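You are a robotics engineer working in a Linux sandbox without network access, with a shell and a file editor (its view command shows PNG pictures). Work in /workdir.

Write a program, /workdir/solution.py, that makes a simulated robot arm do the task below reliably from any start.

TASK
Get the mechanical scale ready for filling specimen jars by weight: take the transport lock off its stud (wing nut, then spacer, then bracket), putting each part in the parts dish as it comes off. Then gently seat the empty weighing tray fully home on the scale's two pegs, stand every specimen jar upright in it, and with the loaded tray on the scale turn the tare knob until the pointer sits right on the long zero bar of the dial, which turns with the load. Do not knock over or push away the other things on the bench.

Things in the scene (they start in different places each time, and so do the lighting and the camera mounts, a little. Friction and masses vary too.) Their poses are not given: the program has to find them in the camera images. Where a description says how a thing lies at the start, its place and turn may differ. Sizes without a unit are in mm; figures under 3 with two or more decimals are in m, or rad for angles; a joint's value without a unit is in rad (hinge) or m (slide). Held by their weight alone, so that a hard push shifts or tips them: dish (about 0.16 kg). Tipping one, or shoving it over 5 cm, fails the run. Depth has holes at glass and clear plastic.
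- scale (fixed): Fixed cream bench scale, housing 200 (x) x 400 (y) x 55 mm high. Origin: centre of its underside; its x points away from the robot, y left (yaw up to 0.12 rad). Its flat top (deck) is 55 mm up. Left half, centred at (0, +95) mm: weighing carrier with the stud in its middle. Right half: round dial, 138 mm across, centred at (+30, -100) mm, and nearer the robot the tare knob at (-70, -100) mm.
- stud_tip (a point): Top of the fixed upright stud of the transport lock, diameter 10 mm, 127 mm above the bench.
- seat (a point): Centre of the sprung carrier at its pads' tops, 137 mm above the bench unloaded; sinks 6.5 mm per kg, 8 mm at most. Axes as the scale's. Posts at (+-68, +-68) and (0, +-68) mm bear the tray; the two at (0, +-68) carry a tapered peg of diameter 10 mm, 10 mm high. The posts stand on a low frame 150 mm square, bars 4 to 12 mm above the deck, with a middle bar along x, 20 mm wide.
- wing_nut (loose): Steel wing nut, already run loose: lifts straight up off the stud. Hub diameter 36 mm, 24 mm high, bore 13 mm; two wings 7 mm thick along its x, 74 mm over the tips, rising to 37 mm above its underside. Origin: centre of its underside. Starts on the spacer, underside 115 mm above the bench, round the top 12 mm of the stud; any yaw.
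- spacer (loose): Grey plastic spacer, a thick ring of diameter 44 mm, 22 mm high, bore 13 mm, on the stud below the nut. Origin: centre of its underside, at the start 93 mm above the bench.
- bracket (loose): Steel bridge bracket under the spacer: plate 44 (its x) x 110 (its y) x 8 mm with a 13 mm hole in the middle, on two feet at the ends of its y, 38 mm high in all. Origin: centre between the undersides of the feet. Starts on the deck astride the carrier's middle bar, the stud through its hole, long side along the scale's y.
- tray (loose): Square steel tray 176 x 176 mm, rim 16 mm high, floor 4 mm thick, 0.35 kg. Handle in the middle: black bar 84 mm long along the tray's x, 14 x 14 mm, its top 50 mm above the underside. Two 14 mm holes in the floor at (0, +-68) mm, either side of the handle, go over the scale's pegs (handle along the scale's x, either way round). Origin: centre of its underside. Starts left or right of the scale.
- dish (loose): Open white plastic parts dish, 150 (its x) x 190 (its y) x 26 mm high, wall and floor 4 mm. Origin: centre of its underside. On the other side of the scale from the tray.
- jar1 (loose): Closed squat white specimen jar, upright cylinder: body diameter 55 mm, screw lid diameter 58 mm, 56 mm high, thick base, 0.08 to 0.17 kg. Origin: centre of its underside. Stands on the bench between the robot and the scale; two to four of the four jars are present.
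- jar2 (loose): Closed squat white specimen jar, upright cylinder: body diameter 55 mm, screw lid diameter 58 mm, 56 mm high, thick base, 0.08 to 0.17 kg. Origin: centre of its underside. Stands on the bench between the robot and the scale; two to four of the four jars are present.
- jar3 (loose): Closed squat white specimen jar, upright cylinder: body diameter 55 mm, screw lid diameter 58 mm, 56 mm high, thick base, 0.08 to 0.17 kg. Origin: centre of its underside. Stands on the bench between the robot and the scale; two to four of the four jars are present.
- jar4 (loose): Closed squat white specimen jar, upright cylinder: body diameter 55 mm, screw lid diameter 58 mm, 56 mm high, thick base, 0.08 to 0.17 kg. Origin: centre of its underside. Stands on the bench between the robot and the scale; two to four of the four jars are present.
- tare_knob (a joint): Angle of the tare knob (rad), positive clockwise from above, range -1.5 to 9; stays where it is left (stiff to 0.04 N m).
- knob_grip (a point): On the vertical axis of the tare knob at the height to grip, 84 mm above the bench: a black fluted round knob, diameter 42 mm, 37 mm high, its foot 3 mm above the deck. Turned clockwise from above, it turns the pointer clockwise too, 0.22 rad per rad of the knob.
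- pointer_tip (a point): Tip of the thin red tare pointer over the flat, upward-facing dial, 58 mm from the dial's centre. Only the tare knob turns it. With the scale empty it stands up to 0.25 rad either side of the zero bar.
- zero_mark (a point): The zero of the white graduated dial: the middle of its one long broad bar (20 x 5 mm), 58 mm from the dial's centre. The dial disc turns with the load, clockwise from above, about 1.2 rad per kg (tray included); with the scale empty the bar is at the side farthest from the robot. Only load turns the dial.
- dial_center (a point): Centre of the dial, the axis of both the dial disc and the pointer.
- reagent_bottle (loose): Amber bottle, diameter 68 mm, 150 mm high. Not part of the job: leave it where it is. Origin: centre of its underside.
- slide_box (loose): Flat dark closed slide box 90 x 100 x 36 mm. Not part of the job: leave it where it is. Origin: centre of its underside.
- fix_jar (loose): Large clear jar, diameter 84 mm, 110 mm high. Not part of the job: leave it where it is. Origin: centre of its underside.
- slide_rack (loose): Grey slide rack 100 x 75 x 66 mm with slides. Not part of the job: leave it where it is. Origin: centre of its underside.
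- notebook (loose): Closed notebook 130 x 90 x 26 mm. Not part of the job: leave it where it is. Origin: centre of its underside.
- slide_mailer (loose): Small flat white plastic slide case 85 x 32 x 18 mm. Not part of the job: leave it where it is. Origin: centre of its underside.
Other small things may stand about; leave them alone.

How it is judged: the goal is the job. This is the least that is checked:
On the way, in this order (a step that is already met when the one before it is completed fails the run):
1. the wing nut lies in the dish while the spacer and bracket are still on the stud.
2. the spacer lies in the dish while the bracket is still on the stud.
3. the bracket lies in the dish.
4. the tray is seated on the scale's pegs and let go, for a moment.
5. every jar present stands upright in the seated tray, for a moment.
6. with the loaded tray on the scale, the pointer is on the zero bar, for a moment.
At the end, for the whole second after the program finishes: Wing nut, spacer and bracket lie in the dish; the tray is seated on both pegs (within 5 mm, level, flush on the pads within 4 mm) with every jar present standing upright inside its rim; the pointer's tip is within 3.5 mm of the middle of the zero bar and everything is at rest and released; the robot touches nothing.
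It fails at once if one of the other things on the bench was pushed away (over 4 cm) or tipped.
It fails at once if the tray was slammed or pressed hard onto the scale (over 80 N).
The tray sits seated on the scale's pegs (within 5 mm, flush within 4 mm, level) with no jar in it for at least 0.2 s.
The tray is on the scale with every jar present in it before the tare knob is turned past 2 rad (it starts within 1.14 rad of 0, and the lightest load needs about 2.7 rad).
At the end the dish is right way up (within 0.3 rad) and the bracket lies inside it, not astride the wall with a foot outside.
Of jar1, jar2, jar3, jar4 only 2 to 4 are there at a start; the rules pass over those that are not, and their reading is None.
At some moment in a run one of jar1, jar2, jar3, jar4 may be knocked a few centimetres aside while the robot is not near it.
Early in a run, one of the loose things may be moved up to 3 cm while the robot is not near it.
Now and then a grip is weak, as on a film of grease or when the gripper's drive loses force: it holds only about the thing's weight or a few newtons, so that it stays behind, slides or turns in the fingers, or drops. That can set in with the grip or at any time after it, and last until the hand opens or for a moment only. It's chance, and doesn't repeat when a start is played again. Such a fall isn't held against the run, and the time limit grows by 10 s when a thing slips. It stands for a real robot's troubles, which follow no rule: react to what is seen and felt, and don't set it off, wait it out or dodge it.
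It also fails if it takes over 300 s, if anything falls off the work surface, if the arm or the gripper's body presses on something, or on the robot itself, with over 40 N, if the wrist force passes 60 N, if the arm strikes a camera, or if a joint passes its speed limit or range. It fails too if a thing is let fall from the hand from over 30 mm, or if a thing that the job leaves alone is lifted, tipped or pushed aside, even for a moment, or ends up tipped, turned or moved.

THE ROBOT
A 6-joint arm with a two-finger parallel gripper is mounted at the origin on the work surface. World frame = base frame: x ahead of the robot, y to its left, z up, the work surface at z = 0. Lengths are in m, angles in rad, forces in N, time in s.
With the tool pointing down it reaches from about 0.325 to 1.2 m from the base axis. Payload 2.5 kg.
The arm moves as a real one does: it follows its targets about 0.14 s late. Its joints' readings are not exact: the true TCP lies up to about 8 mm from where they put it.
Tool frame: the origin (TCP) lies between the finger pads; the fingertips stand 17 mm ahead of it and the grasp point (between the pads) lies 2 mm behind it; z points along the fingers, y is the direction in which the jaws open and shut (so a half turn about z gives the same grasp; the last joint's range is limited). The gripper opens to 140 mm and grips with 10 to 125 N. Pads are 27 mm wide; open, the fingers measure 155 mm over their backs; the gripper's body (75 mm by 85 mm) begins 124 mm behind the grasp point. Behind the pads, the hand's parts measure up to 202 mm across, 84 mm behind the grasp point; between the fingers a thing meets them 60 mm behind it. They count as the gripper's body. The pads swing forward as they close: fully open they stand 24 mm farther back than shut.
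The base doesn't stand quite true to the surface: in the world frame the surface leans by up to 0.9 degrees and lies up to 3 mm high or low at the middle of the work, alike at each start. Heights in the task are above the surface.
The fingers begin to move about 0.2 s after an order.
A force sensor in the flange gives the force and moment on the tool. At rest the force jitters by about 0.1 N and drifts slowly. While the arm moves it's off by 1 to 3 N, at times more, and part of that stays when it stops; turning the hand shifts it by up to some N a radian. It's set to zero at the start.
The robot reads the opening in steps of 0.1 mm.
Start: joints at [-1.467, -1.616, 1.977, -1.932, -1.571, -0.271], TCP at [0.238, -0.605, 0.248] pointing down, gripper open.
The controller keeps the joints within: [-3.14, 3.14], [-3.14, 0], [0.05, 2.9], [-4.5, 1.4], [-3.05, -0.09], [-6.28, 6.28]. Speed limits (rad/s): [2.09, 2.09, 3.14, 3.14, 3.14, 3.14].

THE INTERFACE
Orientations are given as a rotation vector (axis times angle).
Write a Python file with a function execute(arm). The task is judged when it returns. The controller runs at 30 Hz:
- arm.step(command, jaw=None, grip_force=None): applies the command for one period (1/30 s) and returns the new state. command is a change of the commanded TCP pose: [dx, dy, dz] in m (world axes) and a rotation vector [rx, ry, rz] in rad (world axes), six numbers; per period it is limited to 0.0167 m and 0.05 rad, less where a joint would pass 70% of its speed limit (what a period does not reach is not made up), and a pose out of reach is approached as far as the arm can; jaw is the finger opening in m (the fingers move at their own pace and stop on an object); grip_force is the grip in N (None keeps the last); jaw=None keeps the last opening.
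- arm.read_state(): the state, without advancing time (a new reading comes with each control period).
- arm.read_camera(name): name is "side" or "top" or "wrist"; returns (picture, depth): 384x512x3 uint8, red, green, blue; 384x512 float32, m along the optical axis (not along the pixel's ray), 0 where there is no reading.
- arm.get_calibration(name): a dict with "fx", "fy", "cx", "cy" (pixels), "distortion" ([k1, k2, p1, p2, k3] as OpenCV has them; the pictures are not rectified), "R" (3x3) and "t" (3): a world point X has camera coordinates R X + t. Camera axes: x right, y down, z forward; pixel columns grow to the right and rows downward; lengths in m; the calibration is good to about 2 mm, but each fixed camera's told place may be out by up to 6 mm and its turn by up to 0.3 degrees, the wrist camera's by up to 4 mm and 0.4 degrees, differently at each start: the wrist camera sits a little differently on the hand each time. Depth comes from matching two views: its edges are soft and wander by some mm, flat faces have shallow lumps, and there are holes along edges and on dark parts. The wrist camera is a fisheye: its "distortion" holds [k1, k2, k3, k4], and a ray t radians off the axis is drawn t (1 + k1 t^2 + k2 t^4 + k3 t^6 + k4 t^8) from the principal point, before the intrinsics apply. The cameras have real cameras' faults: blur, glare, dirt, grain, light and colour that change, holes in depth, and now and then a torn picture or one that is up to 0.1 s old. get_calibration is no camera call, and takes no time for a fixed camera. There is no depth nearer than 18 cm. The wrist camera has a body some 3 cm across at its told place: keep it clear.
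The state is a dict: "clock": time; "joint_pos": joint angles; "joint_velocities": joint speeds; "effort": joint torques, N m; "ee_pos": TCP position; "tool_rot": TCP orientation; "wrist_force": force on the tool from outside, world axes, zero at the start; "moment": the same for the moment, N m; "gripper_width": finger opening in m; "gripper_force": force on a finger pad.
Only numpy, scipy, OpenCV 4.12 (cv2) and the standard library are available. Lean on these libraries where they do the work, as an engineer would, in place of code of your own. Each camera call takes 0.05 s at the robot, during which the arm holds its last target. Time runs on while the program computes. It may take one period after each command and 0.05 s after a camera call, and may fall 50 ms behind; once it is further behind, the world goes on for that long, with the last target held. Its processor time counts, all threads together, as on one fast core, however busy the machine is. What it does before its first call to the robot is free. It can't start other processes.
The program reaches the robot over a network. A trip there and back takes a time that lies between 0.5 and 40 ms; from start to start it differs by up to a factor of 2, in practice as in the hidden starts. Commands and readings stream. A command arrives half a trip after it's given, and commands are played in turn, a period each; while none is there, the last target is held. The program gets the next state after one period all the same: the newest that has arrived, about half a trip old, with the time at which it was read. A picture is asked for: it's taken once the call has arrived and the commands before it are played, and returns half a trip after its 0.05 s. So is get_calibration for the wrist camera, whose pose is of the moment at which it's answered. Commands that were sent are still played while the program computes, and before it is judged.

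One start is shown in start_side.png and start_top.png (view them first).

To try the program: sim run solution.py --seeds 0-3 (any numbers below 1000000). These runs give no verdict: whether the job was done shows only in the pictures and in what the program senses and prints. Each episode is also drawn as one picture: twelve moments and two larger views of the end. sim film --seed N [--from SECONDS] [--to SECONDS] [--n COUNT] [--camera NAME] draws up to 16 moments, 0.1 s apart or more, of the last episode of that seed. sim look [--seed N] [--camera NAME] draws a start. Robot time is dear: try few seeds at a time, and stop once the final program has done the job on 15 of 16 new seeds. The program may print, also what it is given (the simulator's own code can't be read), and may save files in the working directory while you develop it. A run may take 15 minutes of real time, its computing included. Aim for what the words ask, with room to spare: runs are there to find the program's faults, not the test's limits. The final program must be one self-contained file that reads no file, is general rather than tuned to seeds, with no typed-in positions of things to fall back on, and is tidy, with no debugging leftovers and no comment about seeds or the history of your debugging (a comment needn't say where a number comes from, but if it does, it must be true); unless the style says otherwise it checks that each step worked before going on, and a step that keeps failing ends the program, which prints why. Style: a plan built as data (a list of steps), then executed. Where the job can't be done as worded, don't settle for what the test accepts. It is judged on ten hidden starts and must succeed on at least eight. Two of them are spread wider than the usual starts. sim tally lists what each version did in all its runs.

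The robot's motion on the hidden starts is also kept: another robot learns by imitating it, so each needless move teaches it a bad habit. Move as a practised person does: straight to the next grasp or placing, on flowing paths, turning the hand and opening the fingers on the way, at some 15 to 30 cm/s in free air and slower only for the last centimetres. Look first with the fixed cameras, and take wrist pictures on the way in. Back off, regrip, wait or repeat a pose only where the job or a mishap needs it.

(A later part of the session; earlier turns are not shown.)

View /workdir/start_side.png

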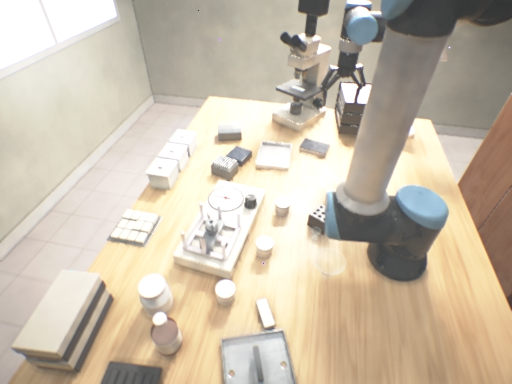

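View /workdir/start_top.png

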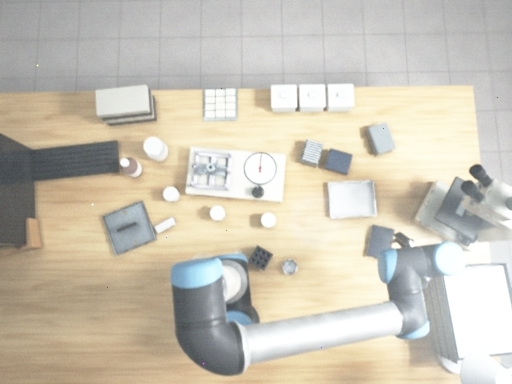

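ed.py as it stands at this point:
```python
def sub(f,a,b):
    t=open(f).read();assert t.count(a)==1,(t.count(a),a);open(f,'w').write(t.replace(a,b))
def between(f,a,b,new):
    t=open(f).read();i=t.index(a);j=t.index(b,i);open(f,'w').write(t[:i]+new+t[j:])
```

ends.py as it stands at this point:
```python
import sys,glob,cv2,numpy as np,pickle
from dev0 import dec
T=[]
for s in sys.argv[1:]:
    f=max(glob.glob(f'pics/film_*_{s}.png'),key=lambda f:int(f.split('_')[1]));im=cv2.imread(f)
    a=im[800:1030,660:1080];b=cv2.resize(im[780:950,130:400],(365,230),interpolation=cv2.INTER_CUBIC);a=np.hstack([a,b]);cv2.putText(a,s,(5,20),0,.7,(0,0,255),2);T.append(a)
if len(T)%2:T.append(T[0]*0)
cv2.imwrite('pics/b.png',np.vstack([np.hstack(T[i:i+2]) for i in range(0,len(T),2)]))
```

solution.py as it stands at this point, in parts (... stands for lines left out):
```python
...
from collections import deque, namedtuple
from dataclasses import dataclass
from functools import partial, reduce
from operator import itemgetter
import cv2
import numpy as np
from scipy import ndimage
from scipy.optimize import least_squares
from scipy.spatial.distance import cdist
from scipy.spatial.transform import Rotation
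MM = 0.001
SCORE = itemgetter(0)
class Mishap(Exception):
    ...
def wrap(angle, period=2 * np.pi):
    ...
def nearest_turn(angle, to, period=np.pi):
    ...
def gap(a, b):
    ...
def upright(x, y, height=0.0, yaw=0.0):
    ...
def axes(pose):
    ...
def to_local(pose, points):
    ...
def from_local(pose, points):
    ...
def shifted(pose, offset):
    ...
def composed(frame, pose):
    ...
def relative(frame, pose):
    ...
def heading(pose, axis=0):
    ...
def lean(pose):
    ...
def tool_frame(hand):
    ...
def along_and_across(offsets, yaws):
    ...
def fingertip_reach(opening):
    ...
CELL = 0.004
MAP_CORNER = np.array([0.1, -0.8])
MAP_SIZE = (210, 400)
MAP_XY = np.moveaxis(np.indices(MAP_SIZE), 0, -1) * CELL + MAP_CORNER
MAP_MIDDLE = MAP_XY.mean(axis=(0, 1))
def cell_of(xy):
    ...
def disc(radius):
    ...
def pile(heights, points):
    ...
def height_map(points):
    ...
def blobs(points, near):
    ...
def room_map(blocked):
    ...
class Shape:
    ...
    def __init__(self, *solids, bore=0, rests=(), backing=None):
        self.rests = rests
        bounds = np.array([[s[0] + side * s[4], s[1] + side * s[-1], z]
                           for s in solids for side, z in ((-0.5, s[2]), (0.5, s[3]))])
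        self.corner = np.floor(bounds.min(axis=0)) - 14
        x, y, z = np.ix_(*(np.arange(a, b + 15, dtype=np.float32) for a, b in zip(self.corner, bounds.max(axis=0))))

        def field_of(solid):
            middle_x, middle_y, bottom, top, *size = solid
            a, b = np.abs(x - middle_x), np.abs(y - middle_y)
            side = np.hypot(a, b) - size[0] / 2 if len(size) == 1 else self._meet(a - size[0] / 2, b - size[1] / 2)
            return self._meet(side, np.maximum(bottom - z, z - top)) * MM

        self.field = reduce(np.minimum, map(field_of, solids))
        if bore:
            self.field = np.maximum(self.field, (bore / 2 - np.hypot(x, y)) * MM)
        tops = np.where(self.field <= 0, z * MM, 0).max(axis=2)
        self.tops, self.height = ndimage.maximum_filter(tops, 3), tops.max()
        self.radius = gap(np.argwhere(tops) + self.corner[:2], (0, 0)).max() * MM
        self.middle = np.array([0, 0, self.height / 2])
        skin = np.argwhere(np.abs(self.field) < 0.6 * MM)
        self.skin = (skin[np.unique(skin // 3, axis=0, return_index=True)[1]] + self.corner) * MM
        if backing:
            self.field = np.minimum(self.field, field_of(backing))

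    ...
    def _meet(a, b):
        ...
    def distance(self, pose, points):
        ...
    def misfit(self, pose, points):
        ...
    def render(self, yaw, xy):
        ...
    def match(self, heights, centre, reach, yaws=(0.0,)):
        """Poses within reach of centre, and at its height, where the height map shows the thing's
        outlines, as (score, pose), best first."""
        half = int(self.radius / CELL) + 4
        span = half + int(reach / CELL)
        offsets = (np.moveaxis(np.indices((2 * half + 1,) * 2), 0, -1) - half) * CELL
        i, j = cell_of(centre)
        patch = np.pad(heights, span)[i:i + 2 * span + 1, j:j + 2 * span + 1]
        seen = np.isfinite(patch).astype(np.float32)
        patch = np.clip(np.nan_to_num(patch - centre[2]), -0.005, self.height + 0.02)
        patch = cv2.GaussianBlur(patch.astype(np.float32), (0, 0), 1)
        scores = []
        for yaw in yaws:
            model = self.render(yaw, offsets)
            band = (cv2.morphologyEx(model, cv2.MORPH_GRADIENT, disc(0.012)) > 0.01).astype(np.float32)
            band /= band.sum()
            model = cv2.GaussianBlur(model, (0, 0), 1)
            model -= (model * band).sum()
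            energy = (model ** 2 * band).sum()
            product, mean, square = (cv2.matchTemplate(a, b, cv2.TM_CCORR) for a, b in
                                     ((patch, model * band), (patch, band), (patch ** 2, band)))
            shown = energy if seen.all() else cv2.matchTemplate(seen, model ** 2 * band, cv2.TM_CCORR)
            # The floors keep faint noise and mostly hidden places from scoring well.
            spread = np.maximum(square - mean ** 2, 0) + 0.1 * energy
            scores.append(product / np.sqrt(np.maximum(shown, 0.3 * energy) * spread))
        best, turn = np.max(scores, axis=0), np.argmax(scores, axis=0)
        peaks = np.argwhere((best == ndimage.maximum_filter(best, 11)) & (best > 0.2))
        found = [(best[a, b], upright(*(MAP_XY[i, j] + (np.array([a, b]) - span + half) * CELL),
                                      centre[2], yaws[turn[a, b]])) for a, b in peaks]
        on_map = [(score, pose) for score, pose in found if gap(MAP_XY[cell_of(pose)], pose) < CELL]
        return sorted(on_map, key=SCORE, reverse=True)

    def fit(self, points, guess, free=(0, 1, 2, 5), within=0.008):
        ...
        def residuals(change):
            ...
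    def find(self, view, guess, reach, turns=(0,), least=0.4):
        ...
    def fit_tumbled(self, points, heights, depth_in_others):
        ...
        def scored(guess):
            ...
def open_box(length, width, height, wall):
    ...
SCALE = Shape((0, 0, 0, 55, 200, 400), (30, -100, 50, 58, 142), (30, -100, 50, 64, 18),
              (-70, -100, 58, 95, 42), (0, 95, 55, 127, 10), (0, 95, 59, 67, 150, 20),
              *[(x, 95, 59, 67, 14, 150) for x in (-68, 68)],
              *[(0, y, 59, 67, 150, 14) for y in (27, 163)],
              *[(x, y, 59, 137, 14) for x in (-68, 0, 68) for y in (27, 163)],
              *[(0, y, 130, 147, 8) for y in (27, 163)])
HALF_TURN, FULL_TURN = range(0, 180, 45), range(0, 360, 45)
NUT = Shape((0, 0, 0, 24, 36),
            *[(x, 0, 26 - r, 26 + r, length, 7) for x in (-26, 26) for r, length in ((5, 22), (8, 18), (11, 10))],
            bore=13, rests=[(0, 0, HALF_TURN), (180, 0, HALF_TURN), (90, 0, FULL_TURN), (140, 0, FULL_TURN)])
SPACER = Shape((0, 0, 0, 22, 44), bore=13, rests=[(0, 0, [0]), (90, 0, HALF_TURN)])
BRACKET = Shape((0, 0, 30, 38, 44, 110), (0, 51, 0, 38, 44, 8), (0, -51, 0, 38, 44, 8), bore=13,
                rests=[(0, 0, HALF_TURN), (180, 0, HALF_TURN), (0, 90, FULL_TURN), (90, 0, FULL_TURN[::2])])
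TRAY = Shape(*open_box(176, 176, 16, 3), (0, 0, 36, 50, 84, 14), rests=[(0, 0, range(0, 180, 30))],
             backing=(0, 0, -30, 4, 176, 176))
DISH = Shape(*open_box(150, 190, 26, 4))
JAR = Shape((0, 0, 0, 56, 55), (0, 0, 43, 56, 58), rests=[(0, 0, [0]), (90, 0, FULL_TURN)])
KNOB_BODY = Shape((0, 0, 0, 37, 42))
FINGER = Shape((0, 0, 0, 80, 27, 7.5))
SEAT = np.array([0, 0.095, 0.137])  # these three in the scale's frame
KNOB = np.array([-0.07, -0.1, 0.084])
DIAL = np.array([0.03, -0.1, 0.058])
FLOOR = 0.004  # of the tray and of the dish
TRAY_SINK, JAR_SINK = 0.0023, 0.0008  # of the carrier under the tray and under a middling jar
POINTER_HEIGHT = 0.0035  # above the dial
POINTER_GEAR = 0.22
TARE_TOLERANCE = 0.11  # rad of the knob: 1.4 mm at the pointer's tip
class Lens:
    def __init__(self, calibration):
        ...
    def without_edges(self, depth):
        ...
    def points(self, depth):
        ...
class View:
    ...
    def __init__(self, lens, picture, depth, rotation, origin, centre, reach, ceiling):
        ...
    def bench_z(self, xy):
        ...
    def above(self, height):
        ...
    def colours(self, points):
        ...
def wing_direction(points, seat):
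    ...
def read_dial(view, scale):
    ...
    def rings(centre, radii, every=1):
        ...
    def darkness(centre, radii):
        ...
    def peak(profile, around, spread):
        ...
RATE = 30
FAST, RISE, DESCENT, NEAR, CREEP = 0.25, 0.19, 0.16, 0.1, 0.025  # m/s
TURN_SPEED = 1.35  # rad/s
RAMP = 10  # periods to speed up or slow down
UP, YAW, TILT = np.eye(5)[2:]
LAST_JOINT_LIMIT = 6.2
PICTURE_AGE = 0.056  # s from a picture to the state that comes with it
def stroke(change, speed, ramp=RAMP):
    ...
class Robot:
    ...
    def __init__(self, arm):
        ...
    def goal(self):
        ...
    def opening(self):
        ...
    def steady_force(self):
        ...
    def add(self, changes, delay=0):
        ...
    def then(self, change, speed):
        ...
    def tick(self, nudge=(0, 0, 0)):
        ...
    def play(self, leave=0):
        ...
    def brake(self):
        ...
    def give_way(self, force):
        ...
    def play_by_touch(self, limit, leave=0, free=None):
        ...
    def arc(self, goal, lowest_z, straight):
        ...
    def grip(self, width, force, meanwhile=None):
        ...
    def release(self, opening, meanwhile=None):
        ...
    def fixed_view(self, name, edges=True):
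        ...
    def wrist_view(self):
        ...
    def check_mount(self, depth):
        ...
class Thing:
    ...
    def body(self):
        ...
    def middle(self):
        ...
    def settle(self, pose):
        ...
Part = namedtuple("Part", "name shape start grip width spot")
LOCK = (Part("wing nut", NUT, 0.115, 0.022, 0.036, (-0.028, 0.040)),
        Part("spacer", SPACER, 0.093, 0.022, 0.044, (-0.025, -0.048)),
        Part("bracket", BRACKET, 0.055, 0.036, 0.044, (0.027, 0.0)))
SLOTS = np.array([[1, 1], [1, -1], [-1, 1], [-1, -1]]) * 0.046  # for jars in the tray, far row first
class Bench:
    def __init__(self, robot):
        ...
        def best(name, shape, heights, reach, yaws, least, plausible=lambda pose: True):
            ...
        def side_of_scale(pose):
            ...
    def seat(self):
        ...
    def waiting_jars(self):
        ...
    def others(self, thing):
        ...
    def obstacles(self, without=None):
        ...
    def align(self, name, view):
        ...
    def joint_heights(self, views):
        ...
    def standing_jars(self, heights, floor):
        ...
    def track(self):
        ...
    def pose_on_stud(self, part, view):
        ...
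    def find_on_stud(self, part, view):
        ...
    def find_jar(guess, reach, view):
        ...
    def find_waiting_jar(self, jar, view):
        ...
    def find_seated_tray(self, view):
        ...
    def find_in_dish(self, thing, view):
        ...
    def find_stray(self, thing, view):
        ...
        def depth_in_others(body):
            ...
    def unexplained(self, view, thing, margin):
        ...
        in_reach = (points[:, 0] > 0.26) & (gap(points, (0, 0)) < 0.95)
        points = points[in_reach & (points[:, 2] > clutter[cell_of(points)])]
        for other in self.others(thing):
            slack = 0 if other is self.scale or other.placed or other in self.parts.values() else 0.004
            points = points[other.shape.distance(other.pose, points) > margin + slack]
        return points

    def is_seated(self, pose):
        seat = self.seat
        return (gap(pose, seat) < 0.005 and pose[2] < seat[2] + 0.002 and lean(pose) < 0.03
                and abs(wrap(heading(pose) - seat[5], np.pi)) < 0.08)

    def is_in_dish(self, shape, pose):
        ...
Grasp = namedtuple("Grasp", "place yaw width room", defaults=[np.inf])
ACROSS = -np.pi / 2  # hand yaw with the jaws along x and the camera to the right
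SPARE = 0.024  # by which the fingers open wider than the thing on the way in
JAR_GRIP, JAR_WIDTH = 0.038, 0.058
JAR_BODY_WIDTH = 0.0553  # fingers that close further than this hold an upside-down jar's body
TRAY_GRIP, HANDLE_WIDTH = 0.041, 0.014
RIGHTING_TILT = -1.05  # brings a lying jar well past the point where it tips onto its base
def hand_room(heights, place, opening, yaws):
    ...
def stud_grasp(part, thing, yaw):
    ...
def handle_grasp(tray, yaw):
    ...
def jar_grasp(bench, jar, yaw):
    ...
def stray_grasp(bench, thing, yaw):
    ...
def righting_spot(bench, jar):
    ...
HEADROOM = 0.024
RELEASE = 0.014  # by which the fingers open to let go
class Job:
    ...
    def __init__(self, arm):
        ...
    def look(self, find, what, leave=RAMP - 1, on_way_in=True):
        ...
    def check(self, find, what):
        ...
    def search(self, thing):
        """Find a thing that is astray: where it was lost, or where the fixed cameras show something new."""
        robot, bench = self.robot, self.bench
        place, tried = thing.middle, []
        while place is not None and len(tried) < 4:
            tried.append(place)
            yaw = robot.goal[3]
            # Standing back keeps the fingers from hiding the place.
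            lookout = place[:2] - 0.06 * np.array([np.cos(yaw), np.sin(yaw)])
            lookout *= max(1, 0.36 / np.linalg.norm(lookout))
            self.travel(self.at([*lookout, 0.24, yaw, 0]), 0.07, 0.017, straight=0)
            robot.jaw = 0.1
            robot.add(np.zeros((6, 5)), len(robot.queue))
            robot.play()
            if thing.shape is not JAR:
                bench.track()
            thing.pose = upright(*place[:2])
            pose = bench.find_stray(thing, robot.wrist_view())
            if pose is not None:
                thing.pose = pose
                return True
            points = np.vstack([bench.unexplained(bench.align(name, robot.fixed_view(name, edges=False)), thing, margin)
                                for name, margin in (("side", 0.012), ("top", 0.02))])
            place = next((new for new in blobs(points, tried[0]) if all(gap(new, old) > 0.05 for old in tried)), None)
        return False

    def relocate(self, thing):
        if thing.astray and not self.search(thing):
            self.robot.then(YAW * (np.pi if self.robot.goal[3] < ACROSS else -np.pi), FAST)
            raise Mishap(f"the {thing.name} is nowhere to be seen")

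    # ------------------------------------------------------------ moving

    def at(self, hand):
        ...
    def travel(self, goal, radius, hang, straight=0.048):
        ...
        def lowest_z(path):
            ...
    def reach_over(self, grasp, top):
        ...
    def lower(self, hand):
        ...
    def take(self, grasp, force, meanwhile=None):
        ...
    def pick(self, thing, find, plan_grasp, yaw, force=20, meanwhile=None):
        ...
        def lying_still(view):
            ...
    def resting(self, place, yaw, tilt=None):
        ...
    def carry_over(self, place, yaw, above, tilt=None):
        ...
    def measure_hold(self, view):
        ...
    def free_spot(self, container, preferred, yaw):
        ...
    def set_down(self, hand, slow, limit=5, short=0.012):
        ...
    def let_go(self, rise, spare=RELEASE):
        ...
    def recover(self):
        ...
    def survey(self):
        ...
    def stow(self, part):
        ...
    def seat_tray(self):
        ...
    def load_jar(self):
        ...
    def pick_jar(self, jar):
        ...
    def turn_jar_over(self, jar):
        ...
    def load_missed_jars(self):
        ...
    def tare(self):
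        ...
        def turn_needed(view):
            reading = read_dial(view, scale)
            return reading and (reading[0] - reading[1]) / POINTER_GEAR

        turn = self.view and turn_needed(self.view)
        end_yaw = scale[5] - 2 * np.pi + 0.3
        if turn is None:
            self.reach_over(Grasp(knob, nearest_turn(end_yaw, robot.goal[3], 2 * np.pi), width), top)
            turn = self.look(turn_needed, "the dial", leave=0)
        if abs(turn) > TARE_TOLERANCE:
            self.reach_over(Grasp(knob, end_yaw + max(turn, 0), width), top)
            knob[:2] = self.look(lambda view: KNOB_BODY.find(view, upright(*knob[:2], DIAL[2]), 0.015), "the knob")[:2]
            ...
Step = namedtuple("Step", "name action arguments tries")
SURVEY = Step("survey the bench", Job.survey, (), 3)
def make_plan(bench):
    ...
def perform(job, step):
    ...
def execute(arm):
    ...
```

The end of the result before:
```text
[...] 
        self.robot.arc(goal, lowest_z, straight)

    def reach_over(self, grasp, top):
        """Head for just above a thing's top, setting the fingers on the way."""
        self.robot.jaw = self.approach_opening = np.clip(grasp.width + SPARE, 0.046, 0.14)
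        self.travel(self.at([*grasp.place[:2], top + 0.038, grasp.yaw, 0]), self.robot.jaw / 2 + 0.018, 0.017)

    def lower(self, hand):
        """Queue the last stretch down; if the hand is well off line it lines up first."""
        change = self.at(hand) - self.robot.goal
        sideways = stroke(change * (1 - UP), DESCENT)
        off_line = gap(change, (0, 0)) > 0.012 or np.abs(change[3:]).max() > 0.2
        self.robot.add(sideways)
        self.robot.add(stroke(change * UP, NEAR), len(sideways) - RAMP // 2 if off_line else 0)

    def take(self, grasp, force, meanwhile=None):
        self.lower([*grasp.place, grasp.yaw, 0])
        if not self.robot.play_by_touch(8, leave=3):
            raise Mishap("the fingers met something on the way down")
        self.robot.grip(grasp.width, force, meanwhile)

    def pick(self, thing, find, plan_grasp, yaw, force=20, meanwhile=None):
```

```bash
cd /workdir; python3 - <<'E'
from ed import *
between('p3.py',"            points = np.vstack([bench.unexplained(bench.align","    def relocate",'''            untried = (new for new in bench.sightings(thing, tried[0]) if min(gap(new, old) for old in tried) > 0.05)
            place = next(untried, None)
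        thing.pose = upright(*tried[0][:2])
        return False

''')
sub('p3.py',"    def relocate(self, thing):\n",'''    def relocate(self, thing):
        """Search for a thing if it is astray. Failing that, face the camera the other way for next time."""
''')
sub('p3.py',"    def is_seated",'''    def sightings(self, thing, near):
        """Places where the fixed cameras show something that may be the thing, nearest first."""
        points = [self.unexplained(self.align(name, self.robot.fixed_view(name, edges=False)), thing, margin)
                  for name, margin in (("side", 0.012), ("top", 0.02))]
        return blobs(np.vstack(points), near)

    def is_seated''')
sub('p1.py',"        x, y, z = np.ix_(*(np.arange(a, b + 15, dtype=np.float32) for a, b in zip(self.corner, bounds.max(axis=0))))","        far_corner = bounds.max(axis=0) + 15\n        x, y, z = np.ix_(*(np.arange(a, b, dtype=np.float32) for a, b in zip(self.corner, far_corner)))")
sub('p3.py','''            knob[:2] = self.look(lambda view: KNOB_BODY.find(view, upright(*knob[:2], DIAL[2]), 0.015), "the knob")[:2]''','''            expected = upright(*knob[:2], DIAL[2])
            knob[:2] = self.look(lambda view: KNOB_BODY.find(view, expected, 0.015), "the knob")[:2]''')
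sub('p1.py',"The floors keep","The lower bounds keep")
E
cat p1.py p2.py p3.py > solution.py; time sim run solution.py --seeds 2000-2007 | grep -v drawn | sed 's/(forces smoothed.*limit)//' | grep -v printed:; python3 ends.py $(seq 2000 2007)
```

View /workdir/pics/b.png

```text
seed 2000: ran (57.63 s, 0.39 s of it while the program computed)
  peaks : {'wrist_N': 14.25, 'joint_speed': 0.42}
    The scale is unlocked, loaded with 2 jars and tared.
seed 2001: ran (56.28 s, 0.41 s of it while the program computed)
  peaks : {'wrist_N': 9.22, 'joint_speed': 0.42}
    The scale is unlocked, loaded with 2 jars and tared.
seed 2002: ran (76.44 s, 0.46 s of it while the program computed)
  peaks : {'wrist_N': 10.09, 'joint_speed': 0.54}
    stand jar 3 in the tray, try 1: it slipped out of the fingers
    stand jar 4 in the tray, try 1: it slipped out of the fingers
    The scale is unlocked, loaded with 4 jars and tared.
seed 2003: ran (70.89 s, 0.42 s of it while the program computed)
  peaks : {'wrist_N': 13.58, 'joint_speed': 0.52}
    The scale is unlocked, loaded with 4 jars and tared.
seed 2004: ran (67.13 s, 0.37 s of it while the program computed)
  peaks : {'wrist_N': 9.69, 'joint_speed': 0.44}
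    The scale is unlocked, loaded with 3 jars and tared.
seed 2005: ran (60.72 s, 0.35 s of it while the program computed)
  peaks : {'wrist_N': 9.3, 'joint_speed': 0.43}
    put the spacer in the dish, try 1: it slipped out of the fingers
    The scale is unlocked, loaded with 2 jars and tared.
seed 2006: ran (56.87 s, 0.41 s of it while the program computed)
  peaks : {'wrist_N': 8.34, 'joint_speed': 0.42}
    put the bracket in the dish, try 1: it slipped out of the fingers
    The scale is unlocked, loaded with 2 jars and tared.
seed 2007: ran (60.65 s, 0.35 s of it while the program computed)
  peaks : {'wrist_N': 8.97, 'joint_speed': 0.42}
    The scale is unlocked, loaded with 2 jars and tared.
8 run

real	4m26.936s
user	0m0.043s
sys	0m0.000s
```

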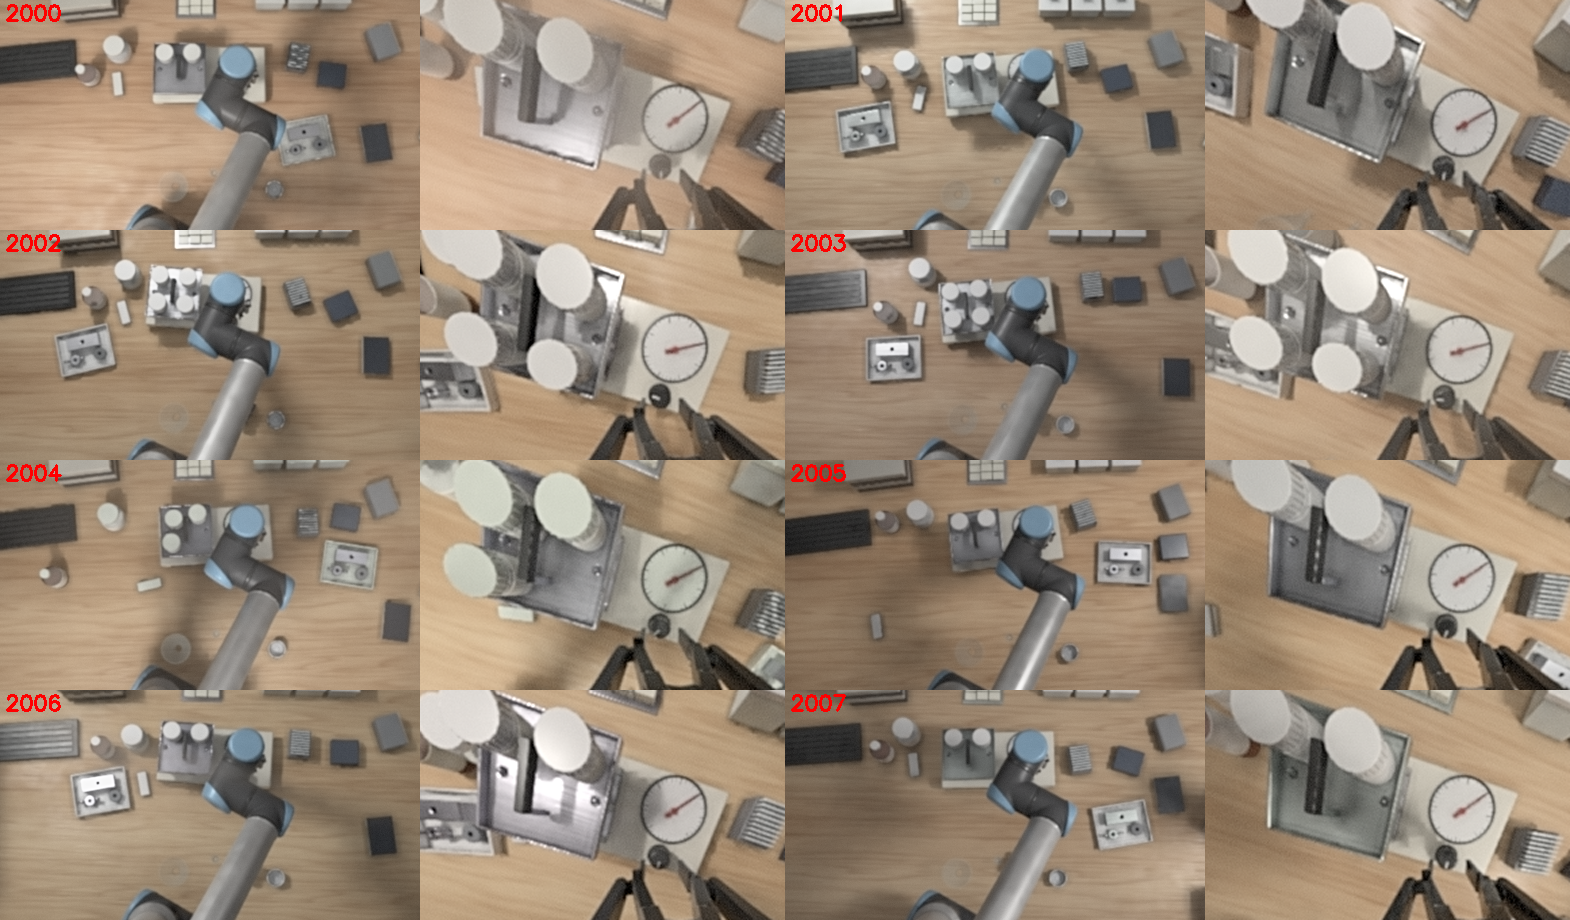

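```bash
cd /workdir; sim run solution.py --seeds 2008-2015 | grep -v drawn | sed 's/(forces smoothed.*limit)//' | grep -v printed:; python3 ends.py $(seq 2008 2015); sim tally
```

View /workdir/pics/b.png

```text
seed 2008: ran (62.8 s, 0.38 s of it while the program computed)
  peaks : {'wrist_N': 8.52, 'joint_speed': 0.53}
    stand jar 1 in the tray, try 1: it slipped out of the fingers
    The scale is unlocked, loaded with 3 jars and tared.
seed 2009: stopped at 63.08 s: the force at the wrist passed 60 N (63.08 s, 0.4 s of it while the program computed)
  peaks : {'wrist_N': 60.63, 'joint_speed': 0.32}
    stand jar 4 in the tray, try 1: the jar met something on the way down
    stand jar 4 in the tray, try 2: the jar met something on the way down
    stand jar 4 in the tray, try 3: the jar met something on the way down
    stand jar 4 in the tray, try 4: the jar met something on the way down
seed 2010: ran (73.68 s, 0.42 s of it while the program computed)
  peaks : {'wrist_N': 18.64, 'joint_speed': 0.43}
    The scale is unlocked, loaded with 4 jars and tared.
seed 2011: ran (52.88 s, 0.37 s of it while the program computed)
  peaks : {'wrist_N': 8.34, 'joint_speed': 0.54}
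    The scale is unlocked, loaded with 2 jars and tared.
seed 2012: ran (72.63 s, 0.37 s of it while the program computed)
  peaks : {'wrist_N': 14.48, 'joint_speed': 0.55}
    seat the tray on the pegs, try 1: it slipped out of the fingers
    The scale is unlocked, loaded with 4 jars and tared.
seed 2013: ran (62.54 s, 0.37 s of it while the program computed)
  peaks : {'wrist_N': 8.25, 'joint_speed': 0.43}
    seat the tray on the pegs, try 1: it slipped out of the fingers
    The scale is unlocked, loaded with 2 jars and tared.
seed 2014: ran (57.98 s, 0.39 s of it while the program computed)
  peaks : {'wrist_N': 12.31, 'joint_speed': 0.42}
    The scale is unlocked, loaded with 2 jars and tared.
seed 2015: ran (67.16 s, 0.42 s of it while the program computed)
  peaks : {'wrist_N': 20.67, 'joint_speed': 0.43}
    The scale is unlocked, loaded with 3 jars and tared.
8 run
versions 1-5: 27 runs
version 6, dev.py: 1 runs, on seeds 9; peak wrist force 14 N, highest fall 1 mm, largest shift of a thing to be left alone 0 mm
version 7, dev.py: 1 runs, on seeds 8; peak wrist force 12 N, highest fall 1 mm, largest shift of a thing to be left alone 0 mm
version 8, dev.py: 8 runs, on seeds 13-20; peak wrist force 21 N, highest fall 1 mm, largest shift of a thing to be left alone 0 mm
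version 9, dev.py: 2 runs, on seeds 16-17; peak wrist force 23 N, highest fall 87 mm, largest shift of a thing to be left alone 0 mm
version 10, dev.py: 2 runs, on seeds 17-18; peak wrist force 15 N, highest fall 95 mm, largest shift of a thing to be left alone 0 mm
version 11, dev.py: 2 runs, on seeds 11-12; peak wrist force 15 N, highest fall 109 mm, largest shift of a thing to be left alone 2 mm
version 12, dev.py: 1 runs, on seeds 14; peak wrist force 9 N, highest fall 20 mm, largest shift of a thing to be left alone 0 mm
version 13, dev.py: 1 runs, on seeds 14; peak wrist force 6 N, highest fall 15 mm, largest shift of a thing to be left alone 0 mm
version 14, dev.py: 1 runs, on seeds 14; peak wrist force 26 N, highest fall 22 mm, largest shift of a thing to be left alone 0 mm
version 15, sv.py: 40 runs, on seeds 100-139; peak wrist force 0 N, highest fall 0 mm, largest shift of a thing to be left alone 0 mm
version 16, dev.py: 4 runs, on seeds 109,114,127,136; peak wrist force 15 N, highest fall 1 mm, largest shift of a thing to be left alone 0 mm
version 17, solution.py as it stands: 16 runs, on seeds 2000-2015; peak wrist force 61 N, highest fall 1 mm, largest shift of a thing to be left alone 0 mm
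```

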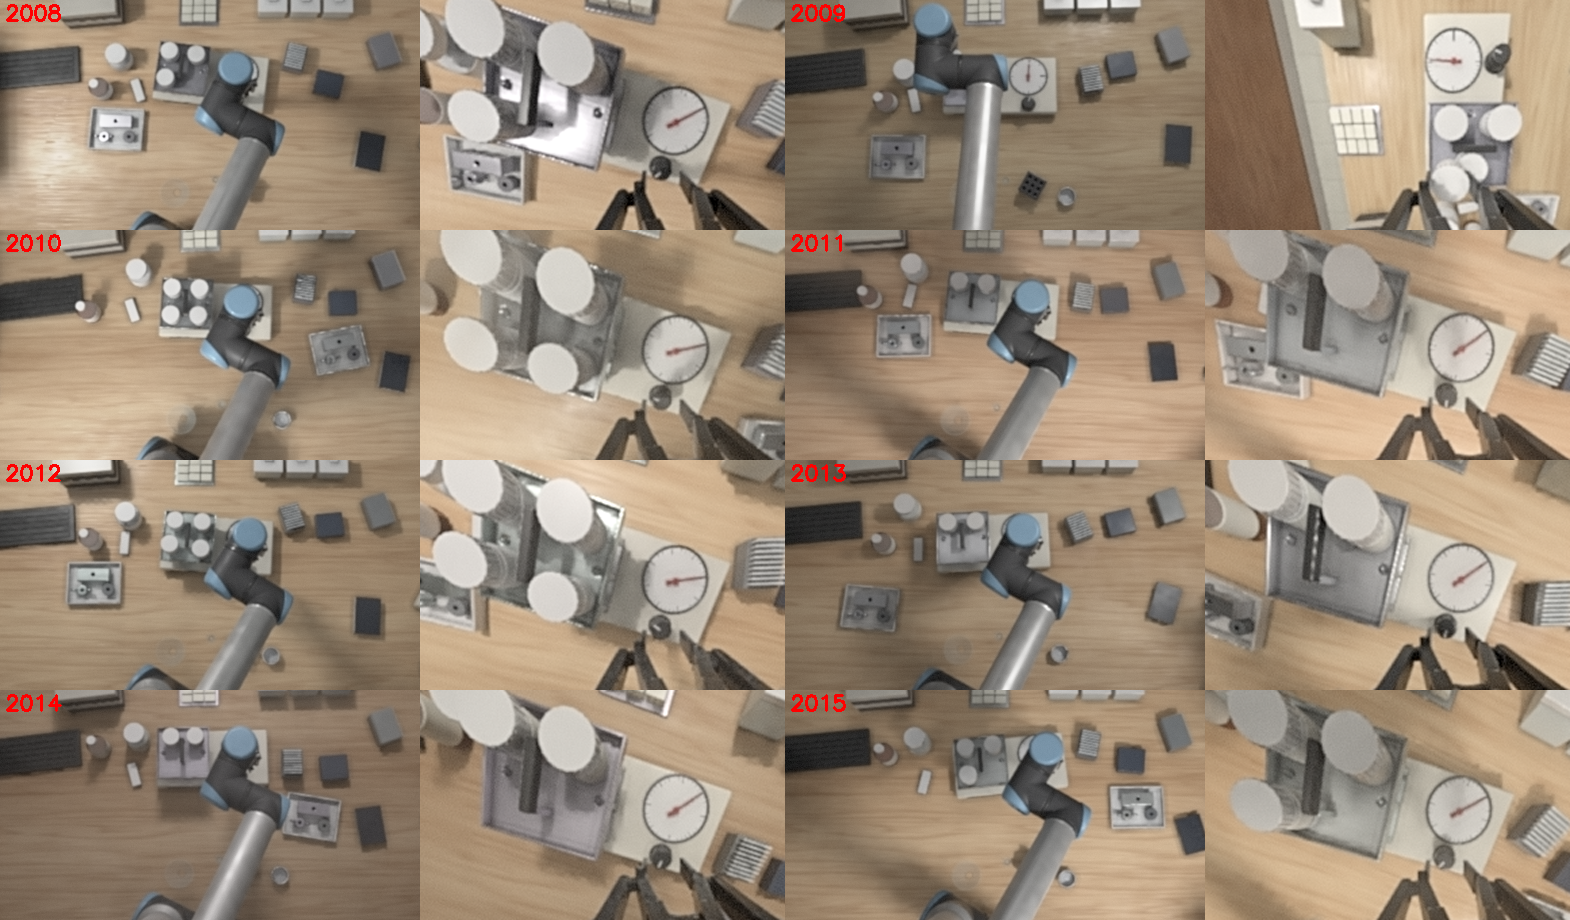

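```bash
cd /workdir; f=$(sim film --seed 2009 --from 35 --to 57.5 --n 16 --camera wrist | sed 's/picture: //'); cp $f pics/c1.png
```

View /workdir/pics/c1.png

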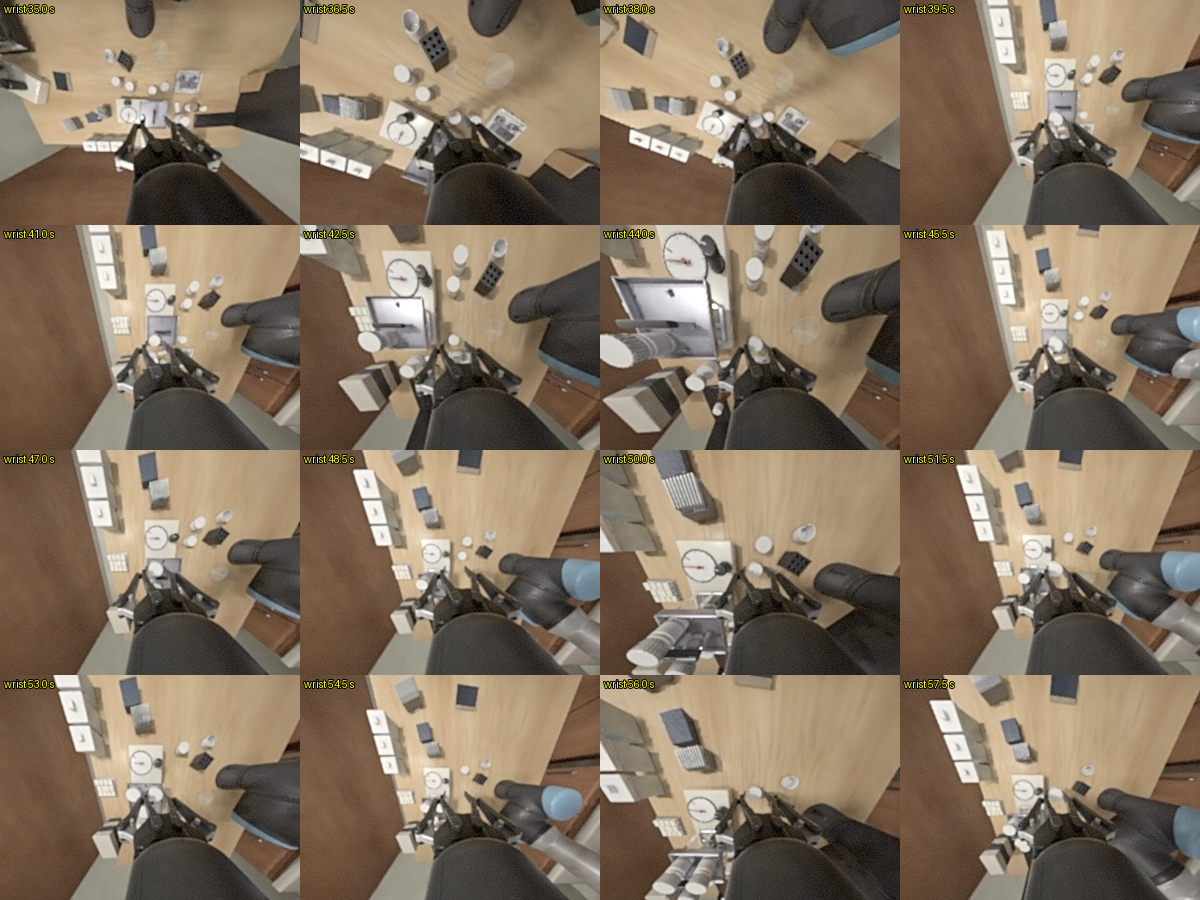

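```bash
cd /workdir; f=$(sim film --seed 2009 --from 42.5 --to 56.25 --n 12 --camera side | sed 's/picture: //'); python3 -c "
import cv2,numpy as np
im=cv2.imread('$f');T=[cv2.resize(im[r*225+80:r*225+170,c*300+85:c*300+185],None,fx=4,fy=4,interpolation=cv2.INTER_CUBIC) for r in range(3) for c in range(4)]
cv2.imwrite('pics/c1.png',np.vstack([np.hstack(T[i:i+4]) for i in(0,4,8)]))"
```

View /workdir/pics/c1.png

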